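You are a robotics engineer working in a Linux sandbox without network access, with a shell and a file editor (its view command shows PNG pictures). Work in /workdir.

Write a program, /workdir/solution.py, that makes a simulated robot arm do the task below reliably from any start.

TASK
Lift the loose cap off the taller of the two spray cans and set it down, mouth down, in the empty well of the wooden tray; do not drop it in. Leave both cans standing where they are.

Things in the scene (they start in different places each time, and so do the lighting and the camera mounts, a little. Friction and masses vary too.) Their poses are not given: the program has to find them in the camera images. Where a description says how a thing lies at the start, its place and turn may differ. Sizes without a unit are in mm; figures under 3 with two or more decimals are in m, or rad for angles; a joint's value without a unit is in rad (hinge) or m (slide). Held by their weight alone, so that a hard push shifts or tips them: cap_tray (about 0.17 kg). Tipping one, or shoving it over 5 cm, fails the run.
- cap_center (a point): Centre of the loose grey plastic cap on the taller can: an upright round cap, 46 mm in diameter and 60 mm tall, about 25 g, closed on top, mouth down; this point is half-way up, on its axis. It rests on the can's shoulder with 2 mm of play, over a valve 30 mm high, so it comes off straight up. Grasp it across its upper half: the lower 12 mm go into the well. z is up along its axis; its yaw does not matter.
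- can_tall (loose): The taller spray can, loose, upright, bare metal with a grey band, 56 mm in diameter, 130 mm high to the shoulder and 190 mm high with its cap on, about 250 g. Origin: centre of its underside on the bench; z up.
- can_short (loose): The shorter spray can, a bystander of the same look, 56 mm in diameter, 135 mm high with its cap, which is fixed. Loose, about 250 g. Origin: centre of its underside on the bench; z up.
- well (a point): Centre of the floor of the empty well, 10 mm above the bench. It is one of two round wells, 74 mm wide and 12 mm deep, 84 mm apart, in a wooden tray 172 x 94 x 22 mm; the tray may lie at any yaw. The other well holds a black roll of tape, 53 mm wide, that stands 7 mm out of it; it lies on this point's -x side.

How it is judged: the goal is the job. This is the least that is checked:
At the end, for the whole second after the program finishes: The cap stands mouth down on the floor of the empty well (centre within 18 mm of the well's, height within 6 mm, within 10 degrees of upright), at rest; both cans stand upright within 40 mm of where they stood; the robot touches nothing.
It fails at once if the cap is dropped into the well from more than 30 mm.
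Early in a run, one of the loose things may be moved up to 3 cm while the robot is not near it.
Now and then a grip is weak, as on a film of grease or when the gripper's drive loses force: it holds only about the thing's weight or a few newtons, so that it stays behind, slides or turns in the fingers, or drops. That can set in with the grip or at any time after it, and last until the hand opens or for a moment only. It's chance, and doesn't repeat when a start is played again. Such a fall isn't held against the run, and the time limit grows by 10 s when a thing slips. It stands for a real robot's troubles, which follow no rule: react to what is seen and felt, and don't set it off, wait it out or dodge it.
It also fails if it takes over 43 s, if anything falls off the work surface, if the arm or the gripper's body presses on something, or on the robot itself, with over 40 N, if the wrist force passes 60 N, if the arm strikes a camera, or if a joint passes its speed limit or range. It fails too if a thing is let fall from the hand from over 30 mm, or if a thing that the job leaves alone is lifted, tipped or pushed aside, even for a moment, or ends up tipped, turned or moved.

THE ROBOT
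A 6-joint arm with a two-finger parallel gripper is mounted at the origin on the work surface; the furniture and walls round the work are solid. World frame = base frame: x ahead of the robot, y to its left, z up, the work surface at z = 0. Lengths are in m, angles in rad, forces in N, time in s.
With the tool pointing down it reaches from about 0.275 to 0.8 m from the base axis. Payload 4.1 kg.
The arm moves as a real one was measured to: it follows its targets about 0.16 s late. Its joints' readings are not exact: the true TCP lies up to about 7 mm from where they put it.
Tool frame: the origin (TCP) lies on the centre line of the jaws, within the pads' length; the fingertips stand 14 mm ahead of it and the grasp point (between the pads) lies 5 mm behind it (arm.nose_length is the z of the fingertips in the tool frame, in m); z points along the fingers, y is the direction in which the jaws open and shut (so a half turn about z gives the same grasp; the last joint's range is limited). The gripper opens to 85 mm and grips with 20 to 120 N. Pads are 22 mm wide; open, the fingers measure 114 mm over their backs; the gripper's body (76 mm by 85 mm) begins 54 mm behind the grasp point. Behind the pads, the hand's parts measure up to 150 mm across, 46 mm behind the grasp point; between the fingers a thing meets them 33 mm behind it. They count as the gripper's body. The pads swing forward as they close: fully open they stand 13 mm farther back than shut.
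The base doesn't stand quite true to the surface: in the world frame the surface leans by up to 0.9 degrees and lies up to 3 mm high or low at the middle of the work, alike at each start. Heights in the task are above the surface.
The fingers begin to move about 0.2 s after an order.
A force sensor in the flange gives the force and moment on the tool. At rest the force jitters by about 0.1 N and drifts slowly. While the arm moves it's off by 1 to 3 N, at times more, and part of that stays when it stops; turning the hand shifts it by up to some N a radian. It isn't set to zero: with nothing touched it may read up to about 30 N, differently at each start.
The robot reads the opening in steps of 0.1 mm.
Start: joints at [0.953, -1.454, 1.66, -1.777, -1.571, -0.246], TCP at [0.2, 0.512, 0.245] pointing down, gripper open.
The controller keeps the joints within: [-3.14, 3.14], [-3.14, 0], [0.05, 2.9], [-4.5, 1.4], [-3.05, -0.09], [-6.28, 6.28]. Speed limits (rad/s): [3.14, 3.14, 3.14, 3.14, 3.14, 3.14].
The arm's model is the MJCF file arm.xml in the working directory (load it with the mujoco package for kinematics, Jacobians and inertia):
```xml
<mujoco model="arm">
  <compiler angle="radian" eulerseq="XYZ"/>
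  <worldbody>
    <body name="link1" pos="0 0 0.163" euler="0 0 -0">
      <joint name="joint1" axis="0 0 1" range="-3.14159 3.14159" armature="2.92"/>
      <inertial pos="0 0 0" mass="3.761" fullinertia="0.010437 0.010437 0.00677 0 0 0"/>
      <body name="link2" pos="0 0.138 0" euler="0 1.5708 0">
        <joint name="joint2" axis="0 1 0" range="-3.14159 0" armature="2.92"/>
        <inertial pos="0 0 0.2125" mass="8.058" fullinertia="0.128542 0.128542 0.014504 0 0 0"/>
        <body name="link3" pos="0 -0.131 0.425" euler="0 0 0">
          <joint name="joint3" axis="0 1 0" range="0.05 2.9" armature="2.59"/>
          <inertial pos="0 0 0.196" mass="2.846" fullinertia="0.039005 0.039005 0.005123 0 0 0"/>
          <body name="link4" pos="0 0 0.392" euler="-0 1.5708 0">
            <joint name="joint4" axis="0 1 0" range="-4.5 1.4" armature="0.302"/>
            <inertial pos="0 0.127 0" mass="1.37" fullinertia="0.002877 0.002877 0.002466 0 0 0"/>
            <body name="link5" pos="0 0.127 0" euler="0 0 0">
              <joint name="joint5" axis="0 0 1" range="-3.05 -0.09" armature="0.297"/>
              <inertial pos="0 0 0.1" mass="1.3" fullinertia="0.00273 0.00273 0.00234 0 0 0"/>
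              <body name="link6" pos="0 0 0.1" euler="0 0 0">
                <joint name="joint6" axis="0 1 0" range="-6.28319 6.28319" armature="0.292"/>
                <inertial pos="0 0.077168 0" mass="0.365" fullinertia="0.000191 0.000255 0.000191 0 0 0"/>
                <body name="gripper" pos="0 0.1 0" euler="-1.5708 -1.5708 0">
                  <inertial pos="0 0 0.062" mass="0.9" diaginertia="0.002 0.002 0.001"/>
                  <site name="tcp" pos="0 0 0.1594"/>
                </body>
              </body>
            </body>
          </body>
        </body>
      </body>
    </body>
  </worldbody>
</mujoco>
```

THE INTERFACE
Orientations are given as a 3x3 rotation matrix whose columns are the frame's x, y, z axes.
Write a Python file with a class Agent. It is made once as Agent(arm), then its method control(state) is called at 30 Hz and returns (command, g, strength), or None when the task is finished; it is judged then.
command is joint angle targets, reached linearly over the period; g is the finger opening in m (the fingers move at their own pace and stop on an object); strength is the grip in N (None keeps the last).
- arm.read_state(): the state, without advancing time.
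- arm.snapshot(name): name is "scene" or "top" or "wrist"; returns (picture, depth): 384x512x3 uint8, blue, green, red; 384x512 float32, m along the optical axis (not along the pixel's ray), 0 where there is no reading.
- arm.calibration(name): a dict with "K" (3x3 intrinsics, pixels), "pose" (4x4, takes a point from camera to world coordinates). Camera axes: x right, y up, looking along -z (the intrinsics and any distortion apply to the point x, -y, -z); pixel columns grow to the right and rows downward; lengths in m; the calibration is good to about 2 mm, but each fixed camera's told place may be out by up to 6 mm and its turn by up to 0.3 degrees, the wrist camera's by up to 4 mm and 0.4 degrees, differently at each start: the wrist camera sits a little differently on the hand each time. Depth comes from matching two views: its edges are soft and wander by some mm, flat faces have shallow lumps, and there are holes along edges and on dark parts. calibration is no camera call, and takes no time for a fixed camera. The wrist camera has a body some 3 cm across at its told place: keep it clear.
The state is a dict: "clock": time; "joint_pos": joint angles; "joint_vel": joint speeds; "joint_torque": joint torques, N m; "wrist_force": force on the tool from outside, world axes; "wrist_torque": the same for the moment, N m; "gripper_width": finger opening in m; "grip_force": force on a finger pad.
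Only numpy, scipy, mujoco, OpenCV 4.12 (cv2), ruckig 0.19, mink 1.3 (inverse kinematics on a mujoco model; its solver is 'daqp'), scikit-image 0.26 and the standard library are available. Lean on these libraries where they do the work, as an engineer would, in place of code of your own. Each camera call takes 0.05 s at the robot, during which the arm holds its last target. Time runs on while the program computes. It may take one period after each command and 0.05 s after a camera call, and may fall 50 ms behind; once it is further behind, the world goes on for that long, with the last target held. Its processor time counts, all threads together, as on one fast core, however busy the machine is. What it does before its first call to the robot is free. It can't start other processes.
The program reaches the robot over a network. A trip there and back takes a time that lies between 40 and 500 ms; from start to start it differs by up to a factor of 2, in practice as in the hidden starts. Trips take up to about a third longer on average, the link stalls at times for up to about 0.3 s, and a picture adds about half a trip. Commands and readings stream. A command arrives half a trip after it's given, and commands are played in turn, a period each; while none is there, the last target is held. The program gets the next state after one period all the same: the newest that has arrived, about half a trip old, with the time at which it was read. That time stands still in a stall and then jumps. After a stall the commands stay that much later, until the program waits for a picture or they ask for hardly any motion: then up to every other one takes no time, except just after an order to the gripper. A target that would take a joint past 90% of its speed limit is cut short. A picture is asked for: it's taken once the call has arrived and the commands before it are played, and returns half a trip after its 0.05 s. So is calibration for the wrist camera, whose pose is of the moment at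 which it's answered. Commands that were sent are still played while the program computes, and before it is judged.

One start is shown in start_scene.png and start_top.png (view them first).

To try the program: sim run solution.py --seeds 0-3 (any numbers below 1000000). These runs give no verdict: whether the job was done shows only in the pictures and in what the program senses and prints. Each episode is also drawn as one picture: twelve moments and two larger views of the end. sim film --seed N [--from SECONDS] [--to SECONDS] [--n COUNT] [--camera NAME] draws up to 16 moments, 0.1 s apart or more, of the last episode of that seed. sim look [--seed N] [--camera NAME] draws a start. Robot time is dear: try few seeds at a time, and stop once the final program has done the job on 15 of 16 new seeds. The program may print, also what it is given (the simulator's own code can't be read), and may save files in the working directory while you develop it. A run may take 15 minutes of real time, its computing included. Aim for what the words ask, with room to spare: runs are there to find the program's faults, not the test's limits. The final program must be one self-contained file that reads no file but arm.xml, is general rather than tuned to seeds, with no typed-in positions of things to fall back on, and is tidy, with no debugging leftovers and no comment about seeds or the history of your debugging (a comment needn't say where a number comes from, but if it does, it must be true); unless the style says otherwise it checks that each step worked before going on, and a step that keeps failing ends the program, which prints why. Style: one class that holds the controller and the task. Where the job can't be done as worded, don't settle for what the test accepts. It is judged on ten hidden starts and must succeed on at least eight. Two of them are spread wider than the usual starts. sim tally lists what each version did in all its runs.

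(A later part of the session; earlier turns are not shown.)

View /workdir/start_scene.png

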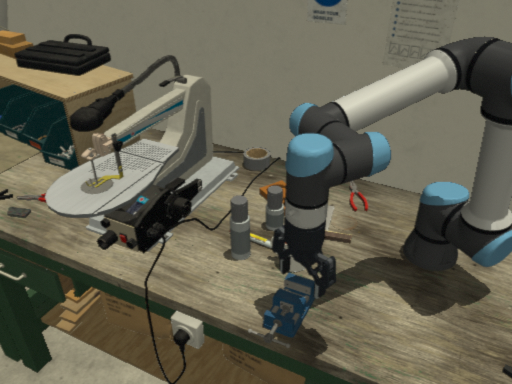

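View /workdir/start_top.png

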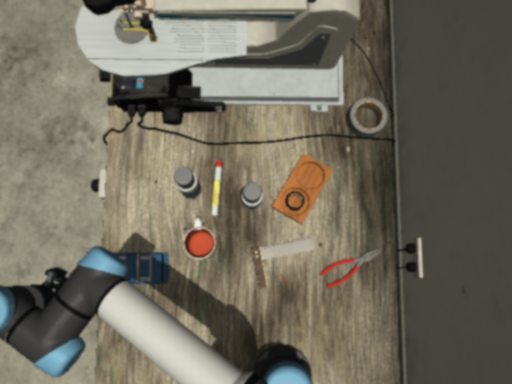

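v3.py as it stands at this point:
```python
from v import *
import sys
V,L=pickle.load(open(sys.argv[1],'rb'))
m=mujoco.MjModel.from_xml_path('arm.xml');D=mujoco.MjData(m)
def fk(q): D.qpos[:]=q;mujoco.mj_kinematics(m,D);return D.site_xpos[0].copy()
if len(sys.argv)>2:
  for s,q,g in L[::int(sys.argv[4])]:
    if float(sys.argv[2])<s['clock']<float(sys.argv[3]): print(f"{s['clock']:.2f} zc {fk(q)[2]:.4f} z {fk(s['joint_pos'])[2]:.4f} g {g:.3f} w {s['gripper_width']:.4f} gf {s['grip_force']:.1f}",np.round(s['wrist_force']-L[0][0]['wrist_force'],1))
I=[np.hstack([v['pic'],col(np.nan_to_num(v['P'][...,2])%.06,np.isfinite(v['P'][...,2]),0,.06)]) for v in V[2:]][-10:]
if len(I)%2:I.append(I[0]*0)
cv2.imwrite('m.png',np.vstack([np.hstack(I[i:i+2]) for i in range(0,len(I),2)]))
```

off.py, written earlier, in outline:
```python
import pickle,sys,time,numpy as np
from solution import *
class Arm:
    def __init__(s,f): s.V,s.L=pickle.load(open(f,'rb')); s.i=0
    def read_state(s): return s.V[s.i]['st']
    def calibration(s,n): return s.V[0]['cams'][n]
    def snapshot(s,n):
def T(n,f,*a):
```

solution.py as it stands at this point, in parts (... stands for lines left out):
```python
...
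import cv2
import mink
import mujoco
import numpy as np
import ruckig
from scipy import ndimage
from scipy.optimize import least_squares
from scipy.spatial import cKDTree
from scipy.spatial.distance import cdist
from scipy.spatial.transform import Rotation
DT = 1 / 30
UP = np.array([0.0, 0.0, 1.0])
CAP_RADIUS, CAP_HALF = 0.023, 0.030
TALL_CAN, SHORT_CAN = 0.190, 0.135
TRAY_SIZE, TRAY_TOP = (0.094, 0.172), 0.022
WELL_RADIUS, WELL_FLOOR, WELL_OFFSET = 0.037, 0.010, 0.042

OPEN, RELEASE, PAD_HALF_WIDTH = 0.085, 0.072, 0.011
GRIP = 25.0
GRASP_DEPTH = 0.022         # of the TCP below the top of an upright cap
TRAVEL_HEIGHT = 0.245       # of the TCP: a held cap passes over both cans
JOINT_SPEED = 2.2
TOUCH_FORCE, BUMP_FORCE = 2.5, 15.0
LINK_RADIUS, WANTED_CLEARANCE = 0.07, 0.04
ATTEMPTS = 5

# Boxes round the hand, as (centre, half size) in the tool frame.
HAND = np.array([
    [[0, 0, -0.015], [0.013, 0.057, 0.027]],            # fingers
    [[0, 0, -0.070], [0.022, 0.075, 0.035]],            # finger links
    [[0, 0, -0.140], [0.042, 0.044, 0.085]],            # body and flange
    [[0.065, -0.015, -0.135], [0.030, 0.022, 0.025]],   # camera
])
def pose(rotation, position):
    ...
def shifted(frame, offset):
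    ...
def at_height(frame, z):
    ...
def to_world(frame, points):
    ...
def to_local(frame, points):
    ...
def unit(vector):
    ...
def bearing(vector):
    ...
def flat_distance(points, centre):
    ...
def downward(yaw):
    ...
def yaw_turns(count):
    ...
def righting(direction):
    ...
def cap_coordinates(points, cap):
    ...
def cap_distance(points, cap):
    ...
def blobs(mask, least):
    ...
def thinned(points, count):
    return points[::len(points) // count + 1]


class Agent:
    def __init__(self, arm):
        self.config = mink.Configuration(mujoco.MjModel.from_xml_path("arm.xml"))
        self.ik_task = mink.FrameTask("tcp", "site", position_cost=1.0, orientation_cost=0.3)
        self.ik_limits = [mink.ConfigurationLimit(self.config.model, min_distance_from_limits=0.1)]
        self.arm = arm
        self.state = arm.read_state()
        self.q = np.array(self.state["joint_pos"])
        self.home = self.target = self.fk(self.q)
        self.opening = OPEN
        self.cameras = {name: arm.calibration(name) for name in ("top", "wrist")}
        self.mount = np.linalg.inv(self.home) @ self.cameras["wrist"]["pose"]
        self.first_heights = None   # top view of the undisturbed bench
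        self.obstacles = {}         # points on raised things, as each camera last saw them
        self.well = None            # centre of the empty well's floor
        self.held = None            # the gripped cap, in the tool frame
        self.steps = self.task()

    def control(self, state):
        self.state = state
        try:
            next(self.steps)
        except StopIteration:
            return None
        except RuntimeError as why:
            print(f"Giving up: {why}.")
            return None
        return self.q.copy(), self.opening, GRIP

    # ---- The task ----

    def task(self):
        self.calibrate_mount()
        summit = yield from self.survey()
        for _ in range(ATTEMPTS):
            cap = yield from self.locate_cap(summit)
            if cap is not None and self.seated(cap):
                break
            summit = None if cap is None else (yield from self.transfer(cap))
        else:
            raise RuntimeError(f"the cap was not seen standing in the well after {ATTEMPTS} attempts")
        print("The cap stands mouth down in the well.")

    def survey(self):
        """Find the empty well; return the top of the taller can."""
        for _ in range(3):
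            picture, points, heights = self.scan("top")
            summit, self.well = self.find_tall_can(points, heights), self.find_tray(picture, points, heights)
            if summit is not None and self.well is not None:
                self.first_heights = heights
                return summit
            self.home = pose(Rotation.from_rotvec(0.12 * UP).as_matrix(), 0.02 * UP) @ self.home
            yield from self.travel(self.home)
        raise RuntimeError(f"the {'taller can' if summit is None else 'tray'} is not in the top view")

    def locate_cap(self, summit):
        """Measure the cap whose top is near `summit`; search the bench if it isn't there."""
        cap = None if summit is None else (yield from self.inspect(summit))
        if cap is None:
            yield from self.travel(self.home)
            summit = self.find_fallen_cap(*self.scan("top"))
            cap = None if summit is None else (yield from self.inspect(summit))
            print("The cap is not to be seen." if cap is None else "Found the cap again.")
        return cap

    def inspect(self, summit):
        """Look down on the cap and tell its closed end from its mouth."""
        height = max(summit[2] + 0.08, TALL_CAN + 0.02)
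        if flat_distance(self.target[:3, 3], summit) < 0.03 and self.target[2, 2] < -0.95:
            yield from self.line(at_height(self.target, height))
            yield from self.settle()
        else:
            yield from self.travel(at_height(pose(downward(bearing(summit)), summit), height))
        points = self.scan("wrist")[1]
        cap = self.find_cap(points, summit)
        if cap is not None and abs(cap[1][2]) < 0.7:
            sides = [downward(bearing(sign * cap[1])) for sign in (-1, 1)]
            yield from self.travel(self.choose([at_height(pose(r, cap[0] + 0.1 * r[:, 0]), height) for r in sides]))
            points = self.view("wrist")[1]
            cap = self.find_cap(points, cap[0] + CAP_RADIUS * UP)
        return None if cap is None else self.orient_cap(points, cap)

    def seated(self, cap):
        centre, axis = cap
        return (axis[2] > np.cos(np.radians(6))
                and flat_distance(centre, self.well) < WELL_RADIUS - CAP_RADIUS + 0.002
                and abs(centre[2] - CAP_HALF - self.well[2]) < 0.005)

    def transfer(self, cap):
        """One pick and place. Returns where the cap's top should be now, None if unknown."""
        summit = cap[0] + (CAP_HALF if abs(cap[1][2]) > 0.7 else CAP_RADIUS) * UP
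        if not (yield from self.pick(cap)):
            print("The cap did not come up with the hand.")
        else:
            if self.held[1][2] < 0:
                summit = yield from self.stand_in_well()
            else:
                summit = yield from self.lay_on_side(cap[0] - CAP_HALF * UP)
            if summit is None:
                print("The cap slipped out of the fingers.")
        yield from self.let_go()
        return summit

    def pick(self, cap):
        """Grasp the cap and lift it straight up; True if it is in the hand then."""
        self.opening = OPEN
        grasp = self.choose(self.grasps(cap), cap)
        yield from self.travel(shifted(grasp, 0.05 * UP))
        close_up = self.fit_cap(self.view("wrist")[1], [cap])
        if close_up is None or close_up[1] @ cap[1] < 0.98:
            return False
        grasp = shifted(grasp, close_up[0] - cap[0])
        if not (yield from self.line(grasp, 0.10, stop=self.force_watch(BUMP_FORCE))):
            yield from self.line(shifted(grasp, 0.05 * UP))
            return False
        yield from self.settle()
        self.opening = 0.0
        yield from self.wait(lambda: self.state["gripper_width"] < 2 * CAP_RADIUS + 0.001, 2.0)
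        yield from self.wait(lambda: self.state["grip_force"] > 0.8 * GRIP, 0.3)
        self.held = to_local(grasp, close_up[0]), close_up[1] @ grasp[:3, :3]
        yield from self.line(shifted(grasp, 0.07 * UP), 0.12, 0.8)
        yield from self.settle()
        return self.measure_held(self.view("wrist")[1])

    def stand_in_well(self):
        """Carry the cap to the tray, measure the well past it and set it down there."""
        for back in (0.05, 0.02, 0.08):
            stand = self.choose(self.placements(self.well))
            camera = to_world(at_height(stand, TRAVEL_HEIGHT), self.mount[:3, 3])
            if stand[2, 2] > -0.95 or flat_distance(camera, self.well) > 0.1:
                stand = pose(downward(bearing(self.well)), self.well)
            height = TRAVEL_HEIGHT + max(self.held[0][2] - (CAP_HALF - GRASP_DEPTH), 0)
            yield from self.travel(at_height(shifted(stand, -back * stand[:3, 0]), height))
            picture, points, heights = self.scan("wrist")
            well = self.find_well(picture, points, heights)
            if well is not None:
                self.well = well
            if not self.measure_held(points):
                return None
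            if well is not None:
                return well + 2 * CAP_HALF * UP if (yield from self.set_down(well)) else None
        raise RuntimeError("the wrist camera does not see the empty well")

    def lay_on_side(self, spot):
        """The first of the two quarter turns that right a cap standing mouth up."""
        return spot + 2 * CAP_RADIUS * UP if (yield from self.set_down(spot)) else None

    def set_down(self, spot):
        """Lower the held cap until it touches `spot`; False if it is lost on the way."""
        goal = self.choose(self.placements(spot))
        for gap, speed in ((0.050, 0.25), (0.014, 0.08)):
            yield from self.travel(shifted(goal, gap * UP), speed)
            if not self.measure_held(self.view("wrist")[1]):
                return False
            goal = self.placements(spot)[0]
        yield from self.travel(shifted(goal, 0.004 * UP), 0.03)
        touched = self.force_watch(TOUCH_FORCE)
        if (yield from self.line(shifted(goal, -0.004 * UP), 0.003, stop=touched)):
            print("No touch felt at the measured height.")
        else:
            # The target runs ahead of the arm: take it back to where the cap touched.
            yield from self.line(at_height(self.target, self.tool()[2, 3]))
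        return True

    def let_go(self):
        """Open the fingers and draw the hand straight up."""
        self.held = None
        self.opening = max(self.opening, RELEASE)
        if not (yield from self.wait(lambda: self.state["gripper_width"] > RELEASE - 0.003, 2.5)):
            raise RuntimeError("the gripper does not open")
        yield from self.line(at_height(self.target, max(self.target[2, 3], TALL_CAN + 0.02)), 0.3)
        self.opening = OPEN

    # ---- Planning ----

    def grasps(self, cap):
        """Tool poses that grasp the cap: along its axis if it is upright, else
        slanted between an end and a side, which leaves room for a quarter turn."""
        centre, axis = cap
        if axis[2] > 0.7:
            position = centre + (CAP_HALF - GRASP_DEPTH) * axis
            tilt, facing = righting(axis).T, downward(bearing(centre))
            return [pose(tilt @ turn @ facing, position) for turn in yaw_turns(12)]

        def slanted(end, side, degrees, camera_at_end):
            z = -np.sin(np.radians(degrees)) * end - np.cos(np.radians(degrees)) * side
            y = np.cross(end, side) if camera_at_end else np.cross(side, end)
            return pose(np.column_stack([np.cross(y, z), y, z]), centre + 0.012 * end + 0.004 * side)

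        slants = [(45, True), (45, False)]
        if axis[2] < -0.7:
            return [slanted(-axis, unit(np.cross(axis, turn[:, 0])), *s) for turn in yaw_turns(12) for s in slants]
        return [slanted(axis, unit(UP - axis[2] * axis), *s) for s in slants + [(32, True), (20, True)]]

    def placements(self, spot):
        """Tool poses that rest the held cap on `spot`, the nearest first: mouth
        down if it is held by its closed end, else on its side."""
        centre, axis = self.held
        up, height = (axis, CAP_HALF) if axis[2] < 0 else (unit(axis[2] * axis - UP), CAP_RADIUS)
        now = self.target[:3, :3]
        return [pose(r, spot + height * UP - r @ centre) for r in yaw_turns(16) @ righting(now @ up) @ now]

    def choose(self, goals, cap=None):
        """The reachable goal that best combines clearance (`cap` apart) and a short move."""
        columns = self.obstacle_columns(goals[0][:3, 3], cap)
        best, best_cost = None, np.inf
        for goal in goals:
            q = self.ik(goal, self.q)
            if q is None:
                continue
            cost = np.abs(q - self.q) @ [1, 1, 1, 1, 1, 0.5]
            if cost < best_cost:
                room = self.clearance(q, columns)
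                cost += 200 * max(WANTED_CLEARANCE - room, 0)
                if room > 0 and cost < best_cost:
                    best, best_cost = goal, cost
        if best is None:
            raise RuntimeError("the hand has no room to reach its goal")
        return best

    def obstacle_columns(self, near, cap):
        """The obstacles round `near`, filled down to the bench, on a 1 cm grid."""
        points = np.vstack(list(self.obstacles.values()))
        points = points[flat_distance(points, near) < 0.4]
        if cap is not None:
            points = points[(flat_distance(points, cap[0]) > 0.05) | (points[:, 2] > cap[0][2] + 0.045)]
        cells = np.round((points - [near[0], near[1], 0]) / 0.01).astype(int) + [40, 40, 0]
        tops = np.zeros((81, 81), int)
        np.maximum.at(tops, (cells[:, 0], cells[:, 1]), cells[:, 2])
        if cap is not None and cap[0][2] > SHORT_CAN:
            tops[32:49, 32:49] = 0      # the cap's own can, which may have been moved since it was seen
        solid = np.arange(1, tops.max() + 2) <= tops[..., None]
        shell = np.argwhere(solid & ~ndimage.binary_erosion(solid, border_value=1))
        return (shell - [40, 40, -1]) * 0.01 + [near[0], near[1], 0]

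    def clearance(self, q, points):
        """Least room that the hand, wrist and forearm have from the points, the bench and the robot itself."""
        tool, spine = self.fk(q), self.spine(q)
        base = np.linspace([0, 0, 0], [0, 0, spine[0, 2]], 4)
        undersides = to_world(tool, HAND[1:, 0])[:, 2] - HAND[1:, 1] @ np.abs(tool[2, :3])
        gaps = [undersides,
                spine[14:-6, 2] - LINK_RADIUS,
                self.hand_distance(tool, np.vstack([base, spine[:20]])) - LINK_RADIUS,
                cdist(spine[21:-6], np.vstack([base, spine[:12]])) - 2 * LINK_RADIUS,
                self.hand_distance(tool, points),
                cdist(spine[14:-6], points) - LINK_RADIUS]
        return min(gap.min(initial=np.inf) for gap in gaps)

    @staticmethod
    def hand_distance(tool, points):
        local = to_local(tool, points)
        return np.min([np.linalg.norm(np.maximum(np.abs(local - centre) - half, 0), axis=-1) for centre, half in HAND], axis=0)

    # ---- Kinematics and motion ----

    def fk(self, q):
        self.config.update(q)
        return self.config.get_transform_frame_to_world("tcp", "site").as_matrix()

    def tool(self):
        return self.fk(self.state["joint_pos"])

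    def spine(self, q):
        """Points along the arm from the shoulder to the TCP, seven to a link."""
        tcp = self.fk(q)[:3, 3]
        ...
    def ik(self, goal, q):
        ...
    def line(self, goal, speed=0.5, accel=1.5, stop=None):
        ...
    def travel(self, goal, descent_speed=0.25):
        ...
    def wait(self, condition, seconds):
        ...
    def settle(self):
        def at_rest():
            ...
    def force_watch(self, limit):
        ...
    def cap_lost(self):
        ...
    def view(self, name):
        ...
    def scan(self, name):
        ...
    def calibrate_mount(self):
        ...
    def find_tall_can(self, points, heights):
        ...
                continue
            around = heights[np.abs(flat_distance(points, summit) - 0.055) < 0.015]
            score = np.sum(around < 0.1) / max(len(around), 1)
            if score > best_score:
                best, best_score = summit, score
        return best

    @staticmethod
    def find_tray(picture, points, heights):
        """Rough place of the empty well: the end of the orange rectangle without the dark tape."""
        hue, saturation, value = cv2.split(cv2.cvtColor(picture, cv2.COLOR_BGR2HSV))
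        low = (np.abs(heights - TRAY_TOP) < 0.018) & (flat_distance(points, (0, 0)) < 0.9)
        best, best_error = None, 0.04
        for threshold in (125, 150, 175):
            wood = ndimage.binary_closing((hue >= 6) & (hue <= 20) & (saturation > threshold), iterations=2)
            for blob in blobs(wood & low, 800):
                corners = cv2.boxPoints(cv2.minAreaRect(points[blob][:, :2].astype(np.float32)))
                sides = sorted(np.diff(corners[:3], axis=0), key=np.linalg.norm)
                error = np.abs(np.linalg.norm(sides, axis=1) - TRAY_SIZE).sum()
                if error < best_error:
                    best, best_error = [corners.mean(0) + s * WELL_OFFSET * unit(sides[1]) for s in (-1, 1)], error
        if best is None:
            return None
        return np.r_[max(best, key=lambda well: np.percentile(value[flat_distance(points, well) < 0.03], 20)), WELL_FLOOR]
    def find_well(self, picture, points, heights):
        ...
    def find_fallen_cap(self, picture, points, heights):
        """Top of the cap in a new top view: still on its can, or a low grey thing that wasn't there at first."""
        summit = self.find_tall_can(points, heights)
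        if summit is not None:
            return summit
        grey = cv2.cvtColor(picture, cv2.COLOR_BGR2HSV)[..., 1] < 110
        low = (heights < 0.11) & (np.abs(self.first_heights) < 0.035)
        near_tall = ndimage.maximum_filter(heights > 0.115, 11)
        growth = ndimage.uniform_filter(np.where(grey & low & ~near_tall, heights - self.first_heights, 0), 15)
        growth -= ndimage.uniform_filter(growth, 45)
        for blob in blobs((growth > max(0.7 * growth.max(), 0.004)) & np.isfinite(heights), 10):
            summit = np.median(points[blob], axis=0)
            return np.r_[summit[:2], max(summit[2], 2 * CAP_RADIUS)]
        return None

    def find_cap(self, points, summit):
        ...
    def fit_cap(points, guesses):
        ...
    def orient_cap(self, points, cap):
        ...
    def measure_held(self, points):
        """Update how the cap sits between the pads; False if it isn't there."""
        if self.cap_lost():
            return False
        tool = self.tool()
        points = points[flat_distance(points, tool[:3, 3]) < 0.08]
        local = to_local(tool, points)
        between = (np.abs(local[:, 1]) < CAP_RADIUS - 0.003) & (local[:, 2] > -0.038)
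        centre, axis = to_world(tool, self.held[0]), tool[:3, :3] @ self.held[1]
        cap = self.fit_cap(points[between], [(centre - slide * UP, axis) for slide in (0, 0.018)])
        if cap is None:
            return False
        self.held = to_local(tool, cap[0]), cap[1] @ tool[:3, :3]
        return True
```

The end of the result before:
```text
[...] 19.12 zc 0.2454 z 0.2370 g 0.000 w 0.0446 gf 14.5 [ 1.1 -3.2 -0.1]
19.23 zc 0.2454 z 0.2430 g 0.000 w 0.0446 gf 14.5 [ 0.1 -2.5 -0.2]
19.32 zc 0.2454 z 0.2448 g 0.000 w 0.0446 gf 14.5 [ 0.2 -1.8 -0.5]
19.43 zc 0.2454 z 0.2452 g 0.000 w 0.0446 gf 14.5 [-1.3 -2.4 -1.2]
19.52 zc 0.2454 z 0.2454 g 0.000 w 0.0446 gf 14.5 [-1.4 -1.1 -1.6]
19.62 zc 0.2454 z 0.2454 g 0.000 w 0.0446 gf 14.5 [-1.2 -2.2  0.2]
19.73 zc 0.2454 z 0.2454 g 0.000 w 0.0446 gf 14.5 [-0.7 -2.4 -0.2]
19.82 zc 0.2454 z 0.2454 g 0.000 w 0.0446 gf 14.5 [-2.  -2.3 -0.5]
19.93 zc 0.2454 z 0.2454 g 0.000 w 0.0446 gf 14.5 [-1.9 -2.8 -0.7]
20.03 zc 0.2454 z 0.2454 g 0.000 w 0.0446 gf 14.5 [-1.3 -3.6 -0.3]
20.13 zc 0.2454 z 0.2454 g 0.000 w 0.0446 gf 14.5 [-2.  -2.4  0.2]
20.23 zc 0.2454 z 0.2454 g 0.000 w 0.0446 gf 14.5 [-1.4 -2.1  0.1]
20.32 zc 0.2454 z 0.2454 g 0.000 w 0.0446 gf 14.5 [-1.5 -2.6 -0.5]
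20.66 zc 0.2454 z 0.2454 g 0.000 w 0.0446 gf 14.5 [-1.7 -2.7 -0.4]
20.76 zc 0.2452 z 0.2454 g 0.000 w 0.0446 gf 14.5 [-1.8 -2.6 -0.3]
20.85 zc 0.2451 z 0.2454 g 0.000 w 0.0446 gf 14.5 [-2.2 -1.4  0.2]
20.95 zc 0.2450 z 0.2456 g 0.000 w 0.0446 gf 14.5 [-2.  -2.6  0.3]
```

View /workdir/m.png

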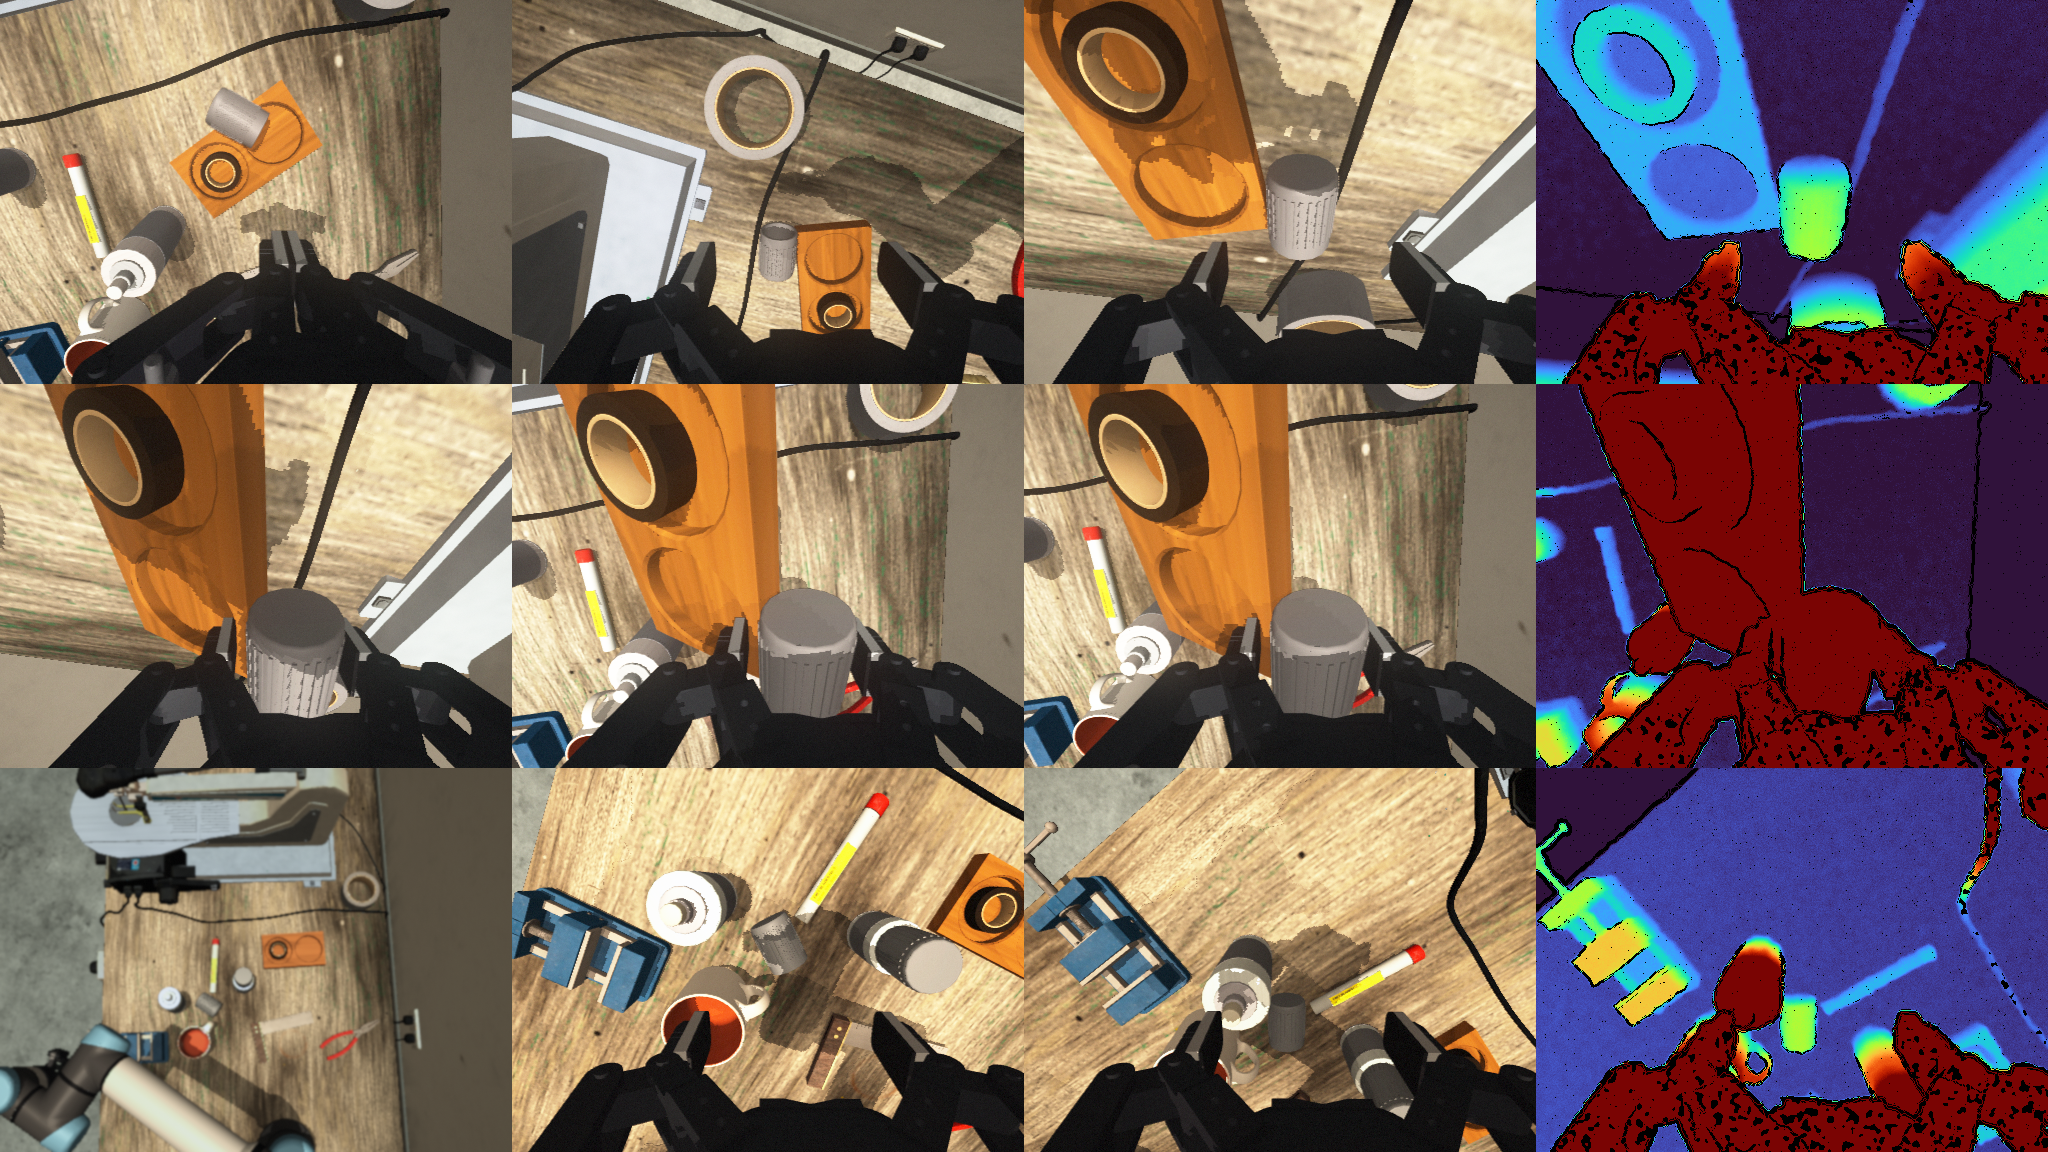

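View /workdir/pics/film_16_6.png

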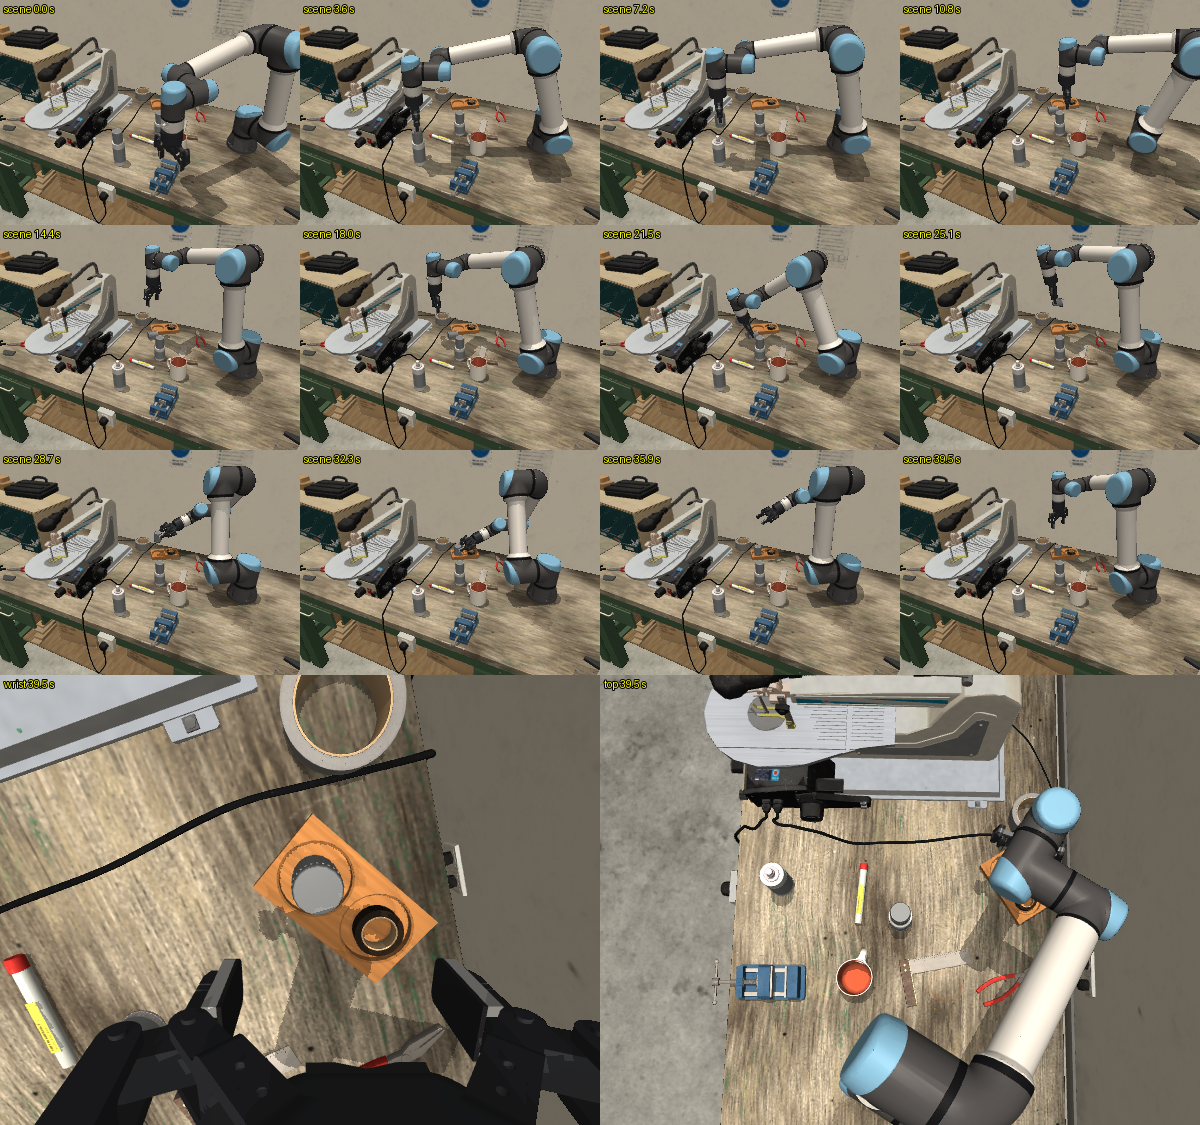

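```bash
cd /workdir; head -8 ed.py > ed2.py; cat >> ed2.py <<'E'
between('        close_up = self.fit_cap(','        self.held = to_local(grasp','''        points = self.view("wrist")[1]
        close_up = self.fit_cap(points, [cap])
        if close_up is None or close_up[1] @ cap[1] < 0.98 or np.linalg.norm(close_up[0] - cap[0]) > 0.006:
            return False
        grasp = shifted(grasp, close_up[0] - cap[0])
        if abs(cap[1][2]) < 0.7:
            grasp = self.above_neighbours(grasp, close_up, points)
        if not (yield from self.line(grasp, 0.10, stop=self.force_watch(BUMP_FORCE))):
            return False
        yield from self.settle()
        self.opening = 0.0
        if not (yield from self.wait(lambda: self.state["gripper_width"] < 2 * CAP_RADIUS + 0.002, 2.0)):
            return False
        yield from self.wait(lambda: self.state["grip_force"] > 0.8 * GRIP, 0.3)
''')
rep('''    def placements(''','''    @staticmethod
    def above_neighbours(grasp, cap, points):
        """Raise the grasp of a lying cap until the pads close above whatever lies beside it."""
        points = points[(flat_distance(points, cap[0]) < 0.08) & (points[..., 2] < cap[0][2] + 0.01)]
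        offset, across = points - grasp[:3, 3], grasp[:3, 1]
        swept = (np.abs(offset @ across) < 0.055) & (np.abs(offset @ np.cross(across, UP)) < 0.02)
        beside = points[swept & (cap_distance(points, cap) > 0.005), 2]
        if len(beside) == 0:
            return grasp
        return at_height(grasp, max(grasp[2, 3], np.percentile(beside, 97) + PAD_REACH + 0.002))

    def placements(''')
rep('''GRASP_DEPTH = 0.022 ''','''PAD_REACH = 0.015           # of a slanted, gripping pad's corner below the TCP
GRASP_DEPTH = 0.025 ''')
rep('TRAVEL_HEIGHT = 0.245','TRAVEL_HEIGHT = 0.240')
rep('The cap did not come up with the hand.','The grasp did not take.')
open('solution.py','w').write(s)
E
python3 ed2.py; cat solution.py rec.py > dev.py; sim run dev.py --seeds 10-17 > o.txt; grep -v -e choose -e find_t -e drawn o.txt | sed 's/(forces.*limit)//'
```

```text
seed 10: ran (23.62 s, 0.08 s of it while the program computed)
  peaks : {'wrist_N': 9.69, 'joint_speed': 0.35}
  printed:
    d/r250d71.pkl
    2.4 orient_cap [0.5487 0.2868 0.1616] [ 0.0036 -0.0147  0.9999]
    6.6 measure_held False [ 0.     -0.0001  0.005 ] [-0.0008  0.0142 -0.9999] 0.0 0.0
    The grasp did not take.
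    8.4 orient_cap [0.5475 0.2865 0.1617] [ 0.0057 -0.0133  0.9999]
    12.5 measure_held True [ 0.0003 -0.      0.0051] [ 0.0008  0.0036 -1.    ] 0.044511999999999996 26.4
    14.6 find_well [ 0.4816 -0.1812  0.0088]
    14.6 measure_held True [ 0.0001 -0.0002  0.005 ] [-0.0041  0.0066 -1.    ] 0.044511999999999996 26.3
    16.6 measure_held True [ 0.0001 -0.0001  0.005 ] [ 0.0021  0.0052 -1.    ] 0.044511999999999996 26.3
    17.7 measure_held True [ 0.0002 -0.0001  0.005 ] [ 0.0021  0.0077 -1.    ] 0.044511999999999996 26.3
    22.2 orient_cap [ 0.4814 -0.1802  0.0388] [0.0057 0.0003 1.    ]
    The cap stands mouth down in the well.
seed 11: ran (16.52 s, 0.18 s of it while the program computed)
  peaks : {'wrist_N': 9.56, 'joint_speed': 0.38}
  printed:
    d/r682fe1.pkl
    1.9 orient_cap [0.3725 0.2661 0.1632] [-0.0029 -0.0126  0.9999]
    6.0 measure_held True [ 0.0003 -0.      0.0053] [-0.0017  0.0027 -1.    ] 0.045967999999999995 25.6
    7.6 find_well [ 0.4907 -0.0876  0.0101]
    7.6 measure_held True [ 0.0003 -0.      0.0053] [-0.0019  0.0054 -1.    ] 0.045967999999999995 25.6
    9.6 measure_held True [ 0.0004 -0.      0.0053] [-0.0007  0.0033 -1.    ] 0.045967999999999995 25.6
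    10.7 measure_held True [0.0003 0.0001 0.0053] [ 0.0019 -0.0018 -1.    ] 0.045967999999999995 25.6
    15.1 orient_cap [ 0.4903 -0.0896  0.0402] [-0.0065 -0.0055  1.    ]
    The cap stands mouth down in the well.
seed 12: ran (16.74 s, 0.15 s of it while the program computed)
  peaks : {'wrist_N': 9.28, 'joint_speed': 0.35}
  printed:
    d/r3fa532.pkl
    2.6 orient_cap [ 0.5558 -0.0038  0.1634] [ 0.0022 -0.0125  0.9999]
    6.7 measure_held True [0.0002 0.     0.005 ] [ 0.009   0.0046 -0.9999] 0.045967999999999995 25.7
    8.1 find_well [ 0.5032 -0.2128  0.0122]
    8.1 measure_held True [ 0.0002 -0.      0.005 ] [ 0.0062  0.009  -0.9999] 0.045967999999999995 25.7
    10.0 measure_held True [ 0.0002 -0.0001  0.0051] [ 0.0048  0.0067 -1.    ] 0.045967999999999995 25.7
    11.1 measure_held True [0.0002 0.     0.0051] [ 0.0046  0.0027 -1.    ] 0.045967999999999995 25.7
    15.3 orient_cap [ 0.5026 -0.2122  0.0423] [ 0.0027 -0.0114  0.9999]
    The cap stands mouth down in the well.
seed 13: ran (17.24 s, 0.15 s of it while the program computed)
  peaks : {'wrist_N': 7.48, 'joint_speed': 0.39}
  printed:
    d/re5b9ec.pkl
    2.4 orient_cap [0.4636 0.0032 0.165 ] [ 0.0032 -0.0073  1.    ]
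    6.5 measure_held True [-0.0001 -0.      0.0053] [ 0.004   0.0018 -1.    ] 0.044407999999999996 25.9
    8.0 find_well [ 0.4912 -0.2322  0.0147]
    8.0 measure_held True [-0.0001  0.0001  0.0053] [ 0.0039  0.0027 -1.    ] 0.044407999999999996 25.9
    9.8 measure_held True [-0.0001 -0.      0.0054] [ 0.0015  0.0017 -1.    ] 0.044407999999999996 25.9
    10.9 measure_held True [-0.0002 -0.0002  0.0054] [ 0.0004 -0.0016 -1.    ] 0.044407999999999996 25.9
    15.8 orient_cap [ 0.4908 -0.2337  0.0438] [-0.0096 -0.0084  0.9999]
    The cap stands mouth down in the well.
seed 14: ran (15.84 s, 0.16 s of it while the program computed)
  peaks : {'wrist_N': 9.15, 'joint_speed': 0.37}
  printed:
    d/r4b6341.pkl
    2.5 orient_cap [ 0.5139 -0.0212  0.1602] [ 0.0056 -0.0052  1.    ]
    6.5 measure_held True [-0.0001 -0.      0.0048] [ 0.0051  0.0036 -1.    ] 0.046071999999999995 25.6
    7.9 find_well [ 0.4457 -0.2405  0.0081]
    7.9 measure_held True [-0.     -0.      0.0047] [ 0.0043 -0.0003 -1.    ] 0.046071999999999995 25.6
    9.8 measure_held True [-0.      0.0001  0.0047] [ 0.0028 -0.0006 -1.    ] 0.046071999999999995 25.7
    10.8 measure_held True [-0.      0.0001  0.0048] [ 0.0058  0.0019 -1.    ] 0.046071999999999995 25.7
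    14.4 orient_cap [ 0.4453 -0.2402  0.0387] [-0.0044 -0.0205  0.9998]
    The cap stands mouth down in the well.
seed 15: ran (16.35 s, 0.12 s of it while the program computed)
  peaks : {'wrist_N': 8.28, 'joint_speed': 0.32}
  printed:
    d/rad1e2d.pkl
    2.0 orient_cap [0.4602 0.2417 0.1662] [ 0.0086 -0.001   1.    ]
    6.0 measure_held True [ 0.0003 -0.0001  0.0051] [ 0.009   0.0075 -0.9999] 0.045551999999999995 25.6
    7.8 find_well [ 0.545  -0.1048  0.0129]
    7.8 measure_held True [ 0.0003 -0.0002  0.0051] [ 0.0051  0.0056 -1.    ] 0.045551999999999995 25.6
    9.7 measure_held True [ 0.0002 -0.0002  0.0052] [ 0.0057  0.0099 -0.9999] 0.045551999999999995 25.6
    10.8 measure_held True [ 0.0002 -0.0001  0.0052] [ 0.0079  0.0088 -0.9999] 0.045551999999999995 25.6
    14.9 orient_cap [ 0.5439 -0.1044  0.0431] [-0.0071 -0.0148  0.9999]
    The cap stands mouth down in the well.
seed 16: ran (17.41 s, 0.16 s of it while the program computed)
  peaks : {'wrist_N': 9.39, 'joint_speed': 0.53}
  printed:
    d/r0f8325.pkl
    2.7 orient_cap [ 0.5464 -0.0466  0.1633] [ 0.0086 -0.0019  1.    ]
    6.8 measure_held True [-0.0001  0.      0.0051] [ 0.0077  0.0041 -1.    ] 0.045655999999999995 25.6
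    8.1 find_well [ 0.4623 -0.1632  0.0132]
    8.1 measure_held True [-0.     -0.      0.0051] [ 0.001   0.0032 -1.    ] 0.045655999999999995 25.6
    10.5 measure_held True [-0.0001 -0.0002  0.0051] [ 0.0092  0.0026 -1.    ] 0.045655999999999995 25.6
    11.7 measure_held True [-0.0001 -0.      0.0051] [ 0.0088 -0.002  -1.    ] 0.045655999999999995 25.6
    16.0 orient_cap [ 0.4623 -0.1627  0.0432] [0.0203 0.0091 0.9998]
    The cap stands mouth down in the well.
seed 17: ran (17.52 s, 0.13 s of it while the program computed)
  peaks : {'wrist_N': 11.22, 'joint_speed': 0.36}
  printed:
    d/r3a497a.pkl
    2.1 orient_cap [0.4356 0.2824 0.1668] [ 0.0028 -0.0042  1.    ]
    6.3 measure_held True [0.0001 0.0001 0.0052] [-0.0053  0.0066 -1.    ] 0.045967999999999995 25.7
    8.2 find_well [ 0.5025 -0.1179  0.0137]
    8.2 measure_held True [0.0001 0.0002 0.0053] [-0.0034  0.0047 -1.    ] 0.045967999999999995 25.6
    10.2 measure_held True [0.0001 0.     0.0053] [-0.0013  0.0065 -1.    ] 0.045967999999999995 25.7
    11.3 measure_held True [-0.     -0.      0.0053] [-0.0001  0.0042 -1.    ] 0.045967999999999995 25.7
    16.1 orient_cap [ 0.5018 -0.1183  0.0436] [-0.0017 -0.0023  1.    ]
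    The cap stands mouth down in the well.
8 run
```

```bash
cd /workdir; head -8 ed.py > ed3.py; cat >> ed3.py <<'E'
rep('''for slide in (0, 0.018)])
        if cap is None:
            return False
''','''for slide in (0, 0.014, 0.028)])
        if cap is None:
            turns = Rotation.from_rotvec(np.outer((-0.7, 0.7), tool[:3, 1]))
            cap = self.fit_cap(points[between], [(centre, turned) for turned in turns.apply(axis)])
        if cap is None:
            return self.state["grip_force"] > TOUCH_FORCE
''')
rep("False if it isn't there.\"\"\"\n        if self.cap_lost","False if it is neither seen nor felt there.\"\"\"\n        if self.cap_lost")
rep('''        for blob in blobs((growth > max(0.7 * growth.max(), 0.004)) & np.isfinite(heights), 10):
            summit = np.median(points[blob], axis=0)
            return np.r_[summit[:2], max(summit[2], 2 * CAP_RADIUS)]
        return None
''','''        found = blobs((growth > max(0.7 * growth.max(), 0.004)) & np.isfinite(heights), 10)
        if not found:
            return None
        summit = np.median(points[found[0]], axis=0)
        return np.r_[summit[:2], max(summit[2], 2 * CAP_RADIUS)]
''')
rep('''            camera = to_world(at_height(stand, TRAVEL_HEIGHT), self.mount[:3, 3])
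            if stand[2, 2] > -0.95 or flat_distance(camera, self.well) > 0.1:
''','''            if stand[2, 2] > -0.95:     # a slanted hand would not see the well
''')
open('solution.py','w').write(s)
E
python3 ed3.py; python3 v3.py d/r250d71.pkl 4.8 6.7 3
cat > off3.py <<'E'
from off import *
import glob
for f in sorted(glob.glob('d/r??????.pkl')):
    arm=Arm(f);A=Agent(arm);A.calibrate_mount();arm.i=1
    pic,P,H=A.scan('top');w=A.find_tray(pic,P,H);s=A.find_tall_can(P,H);hsv=cv2.cvtColor(pic,cv2.COLOR_BGR2HSV)
    k=(flat_distance(P,s)<.04)&(abs(H-.19)<.02)
    print(f,'tray',np.median(hsv[flat_distance(P,w)<.03],axis=0),'bench',np.percentile(hsv[(flat_distance(P,w)<.2)&(abs(H)<.004)],90,axis=0),'can',k.sum(),np.median(H[k]).round(3),np.round(cv2.minAreaRect(P[k][:,:2].astype('f'))[1],3))
E
OMP_NUM_THREADS=1 python3 off3.py; grep -e find_t -e find_well -e '^ *[12]\.. orient' o.txt | paste - - - - | cut -c1-220
cat > flip.py <<'E'

_Rec = Agent
class Agent(_Rec):
    _n = 0
    def stand_in_well(s):
        if s._n: return (yield from super().stand_in_well())
        s._n = 1
        spot = np.array([0.43, -0.04, 0.010])
        yield from s.travel(s.placements(spot)[0], 0.4)
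        return spot + 0.055 * UP
    def orient_cap(s, p, c):
        c = super().orient_cap(p, c)
        if s._n == 1:
            s._n = 2
            return c[0], -c[1]
        return c
E
cat solution.py rec.py flip.py > devflip.py; sim run devflip.py --seeds 6
```

```text
4.83 zc 0.1665 z 0.1665 g 0.000 w 0.0773 gf 0.0 [-0.2  0.7  0.6]
4.93 zc 0.1665 z 0.1665 g 0.000 w 0.0634 gf 0.0 [ 0.   0.3 -0.2]
5.03 zc 0.1665 z 0.1665 g 0.000 w 0.0498 gf 0.0 [0.  0.7 0.2]
5.13 zc 0.1669 z 0.1667 g 0.000 w 0.0462 gf 25.8 [0.3 0.9 1.7]
5.23 zc 0.1723 z 0.1667 g 0.000 w 0.0462 gf 25.5 [-0.1  0.7  1.1]
5.33 zc 0.1835 z 0.1667 g 0.000 w 0.0467 gf 6.4 [ 0.1  0.5 -0.4]
5.43 zc 0.1955 z 0.1688 g 0.000 w 0.0470 gf 0.8 [ 0.8  1.6 -1.2]
5.53 zc 0.2075 z 0.1750 g 0.000 w 0.0458 gf 0.3 [ 0.   1.4 -0.7]
5.54 zc 0.2195 z 0.1766 g 0.000 w 0.0447 gf 4.5 [-0.5  0.9 -1.6]
5.72 zc 0.2307 z 0.1961 g 0.000 w 0.0448 gf 0.9 [0.7 0.2 0.3]
5.83 zc 0.2361 z 0.2024 g 0.000 w 0.0431 gf 4.3 [-0.3 -0.2 -1.7]
5.93 zc 0.2365 z 0.2118 g 0.000 w 0.0409 gf 0.0 [ 0.6  1.7 -0. ]
6.03 zc 0.2365 z 0.2226 g 0.000 w 0.0251 gf 0.0 [0.8 1.5 0.3]
6.12 zc 0.2365 z 0.2307 g 0.000 w 0.0103 gf 0.0 [-0.1  0.6  0.1]
6.23 zc 0.2365 z 0.2350 g 0.000 w 0.0000 gf 0.0 [-0.4  1.2  0.1]
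6.33 zc 0.2365 z 0.2361 g 0.000 w 0.0000 gf 0.0 [-0.2  1.3 -0.4]
6.62 zc 0.2365 z 0.2365 g 0.072 w 0.0000 gf 0.0 [-0.1  1.7  0.1]
d/r0f8325.pkl tray [ 13. 168. 207.] bench [ 22.  78. 183.] can 202 0.188 [0.041 0.038]
d/r250d71.pkl tray [ 12. 168. 191.] bench [ 20.  81. 177.] can 186 0.185 [0.042 0.035]
d/r3a497a.pkl tray [ 13. 173. 150.] bench [ 19.  97. 154.] can 197 0.186 [0.046 0.032]
d/r3fa532.pkl tray [ 13. 168. 168.] bench [ 23.  72. 172.] can 200 0.188 [0.048 0.033]
d/r404c49.pkl tray [ 13. 170. 187.] bench [ 20.  81. 175.] can 177 0.186 [0.038 0.033]
d/r4b6341.pkl tray [ 13. 170. 178.] bench [ 21.  80. 177.] can 202 0.184 [0.033 0.042]
d/r5a4d49.pkl tray [ 13. 176. 208.] bench [ 20.  96. 197.] can 195 0.189 [0.033 0.041]
d/r66bfe9.pkl tray [ 13. 162. 178.] bench [ 21.  75. 153.] can 194 0.188 [0.041 0.036]
d/r682fe1.pkl tray [ 13. 171. 163.] bench [ 20.  76. 158.] can 217 0.186 [0.037 0.041]
d/r75b812.pkl tray [ 12. 173. 153.] bench [ 22.  76. 158.] can 184 0.188 [0.034 0.038]
d/r91fdcc.pkl tray [ 13. 165. 168.] bench [ 21.  73. 158.] can 155 0.185 [0.029 0.038]
d/rad1e2d.pkl tray [ 13. 164. 197.] bench [ 21.  81. 189.] can 213 0.187 [0.039 0.039]
d/rb64a42.pkl tray [ 13. 174. 173.] bench [ 21.  79. 177.] can 185 0.185 [0.035 0.037]
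d/re5b9ec.pkl tray [ 13. 166. 164.] bench [ 23.  71. 157.] can 227 0.187 [0.041 0.038]
d/rf1b047.pkl tray [ 13. 167. 208.] bench [ 22.  78. 192.] can 188 0.186 [0.04  0.035]
    0.4 find_tall_can [0.5395 0.2896 0.1865]	    0.4 find_tray [ 0.4856 -0.1768  0.01  ]	    2.4 orient_cap [0.5487 0.2868 0.1616] [ 0.0036 -0.0147  0.9999]	    14.6 find_well [ 0.4816 -0.1812  0.0088]
    0.3 find_tall_can [0.3622 0.2638 0.191 ]	    0.3 find_tray [ 0.4838 -0.0836  0.01  ]	    1.9 orient_cap [0.3725 0.2661 0.1632] [-0.0029 -0.0126  0.9999]	    7.6 find_well [ 0.4907 -0.0876  0.0101]
    0.4 find_tall_can [0.5568 0.006  0.1872]	    0.4 find_tray [ 0.5075 -0.2055  0.01  ]	    2.6 orient_cap [ 0.5558 -0.0038  0.1634] [ 0.0022 -0.0125  0.9999]	    8.1 find_well [ 0.5032 -0.2128  0.0122]
    0.3 find_tall_can [0.4684 0.0105 0.1964]	    0.3 find_tray [ 0.4975 -0.2263  0.01  ]	    2.4 orient_cap [0.4636 0.0032 0.165 ] [ 0.0032 -0.0073  1.    ]	    8.0 find_well [ 0.4912 -0.2322  0.0147]
    0.3 find_tall_can [ 0.5118 -0.0081  0.1888]	    0.3 find_tray [ 0.4473 -0.2307  0.01  ]	    2.5 orient_cap [ 0.5139 -0.0212  0.1602] [ 0.0056 -0.0052  1.    ]	    7.9 find_well [ 0.4457 -0.2405  0.0081]
    0.3 find_tall_can [0.4557 0.2499 0.1975]	    0.3 find_tray [ 0.5471 -0.097   0.01  ]	    2.0 orient_cap [0.4602 0.2417 0.1662] [ 0.0086 -0.001   1.    ]	    7.8 find_well [ 0.545  -0.1048  0.0129]
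    0.4 find_tall_can [ 0.5459 -0.05    0.1904]	    0.4 find_tray [ 0.4619 -0.1661  0.01  ]	    2.7 orient_cap [ 0.5464 -0.0466  0.1633] [ 0.0086 -0.0019  1.    ]	    8.1 find_well [ 0.4623 -0.1632  0.0132]
    0.5 find_tall_can [0.4283 0.2912 0.1802]	    0.5 find_tray [ 0.5001 -0.1113  0.01  ]	    2.1 orient_cap [0.4356 0.2824 0.1668] [ 0.0028 -0.0042  1.    ]	    8.2 find_well [ 0.5025 -0.1179  0.0137]
seed 6: ran (19.4 s, 0.21 s of it while the program computed)
  peaks (forces smoothed over 0.04 s; joint_speed as a share of its limit): {'wrist_N': 4.96, 'joint_speed': 0.56}
  printed:
    d/refa445.pkl
    0.5 find_tall_can [0.5081 0.3692 0.1883]
    0.5 find_tray [ 0.5546 -0.1766  0.01  ]
    2.4 orient_cap [0.5121 0.3678 0.1664] [ 0.0109 -0.0139  0.9998]
    2.4 choose [0.5122 0.3677 0.1714] x [0.81 0.58 0.  ] z [ 0. -0. -1.] room 0.069
    6.7 measure_held True [ 0.0001 -0.0002  0.005 ] [ 0.0041  0.0074 -1.    ] 0.045967999999999995 25.6
    11.3 orient_cap [ 0.4325 -0.0399  0.0336] [-0.0034 -0.0097  0.9999]
    11.3 choose [ 0.4324 -0.0441  0.0455] x [-0.    0.7   0.71] z [ 0.    0.71 -0.7 ] room 0.054
    18.0 measure_held True [-0.0053 -0.0005  0.0115] [-0.7143 -0.0167  0.6996] 0.044303999999999996 26.4
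    Giving up: the hand has no room to reach its goal.
seed 6 drawn, picture: /workdir/pics/film_25_6.png
1 run
```

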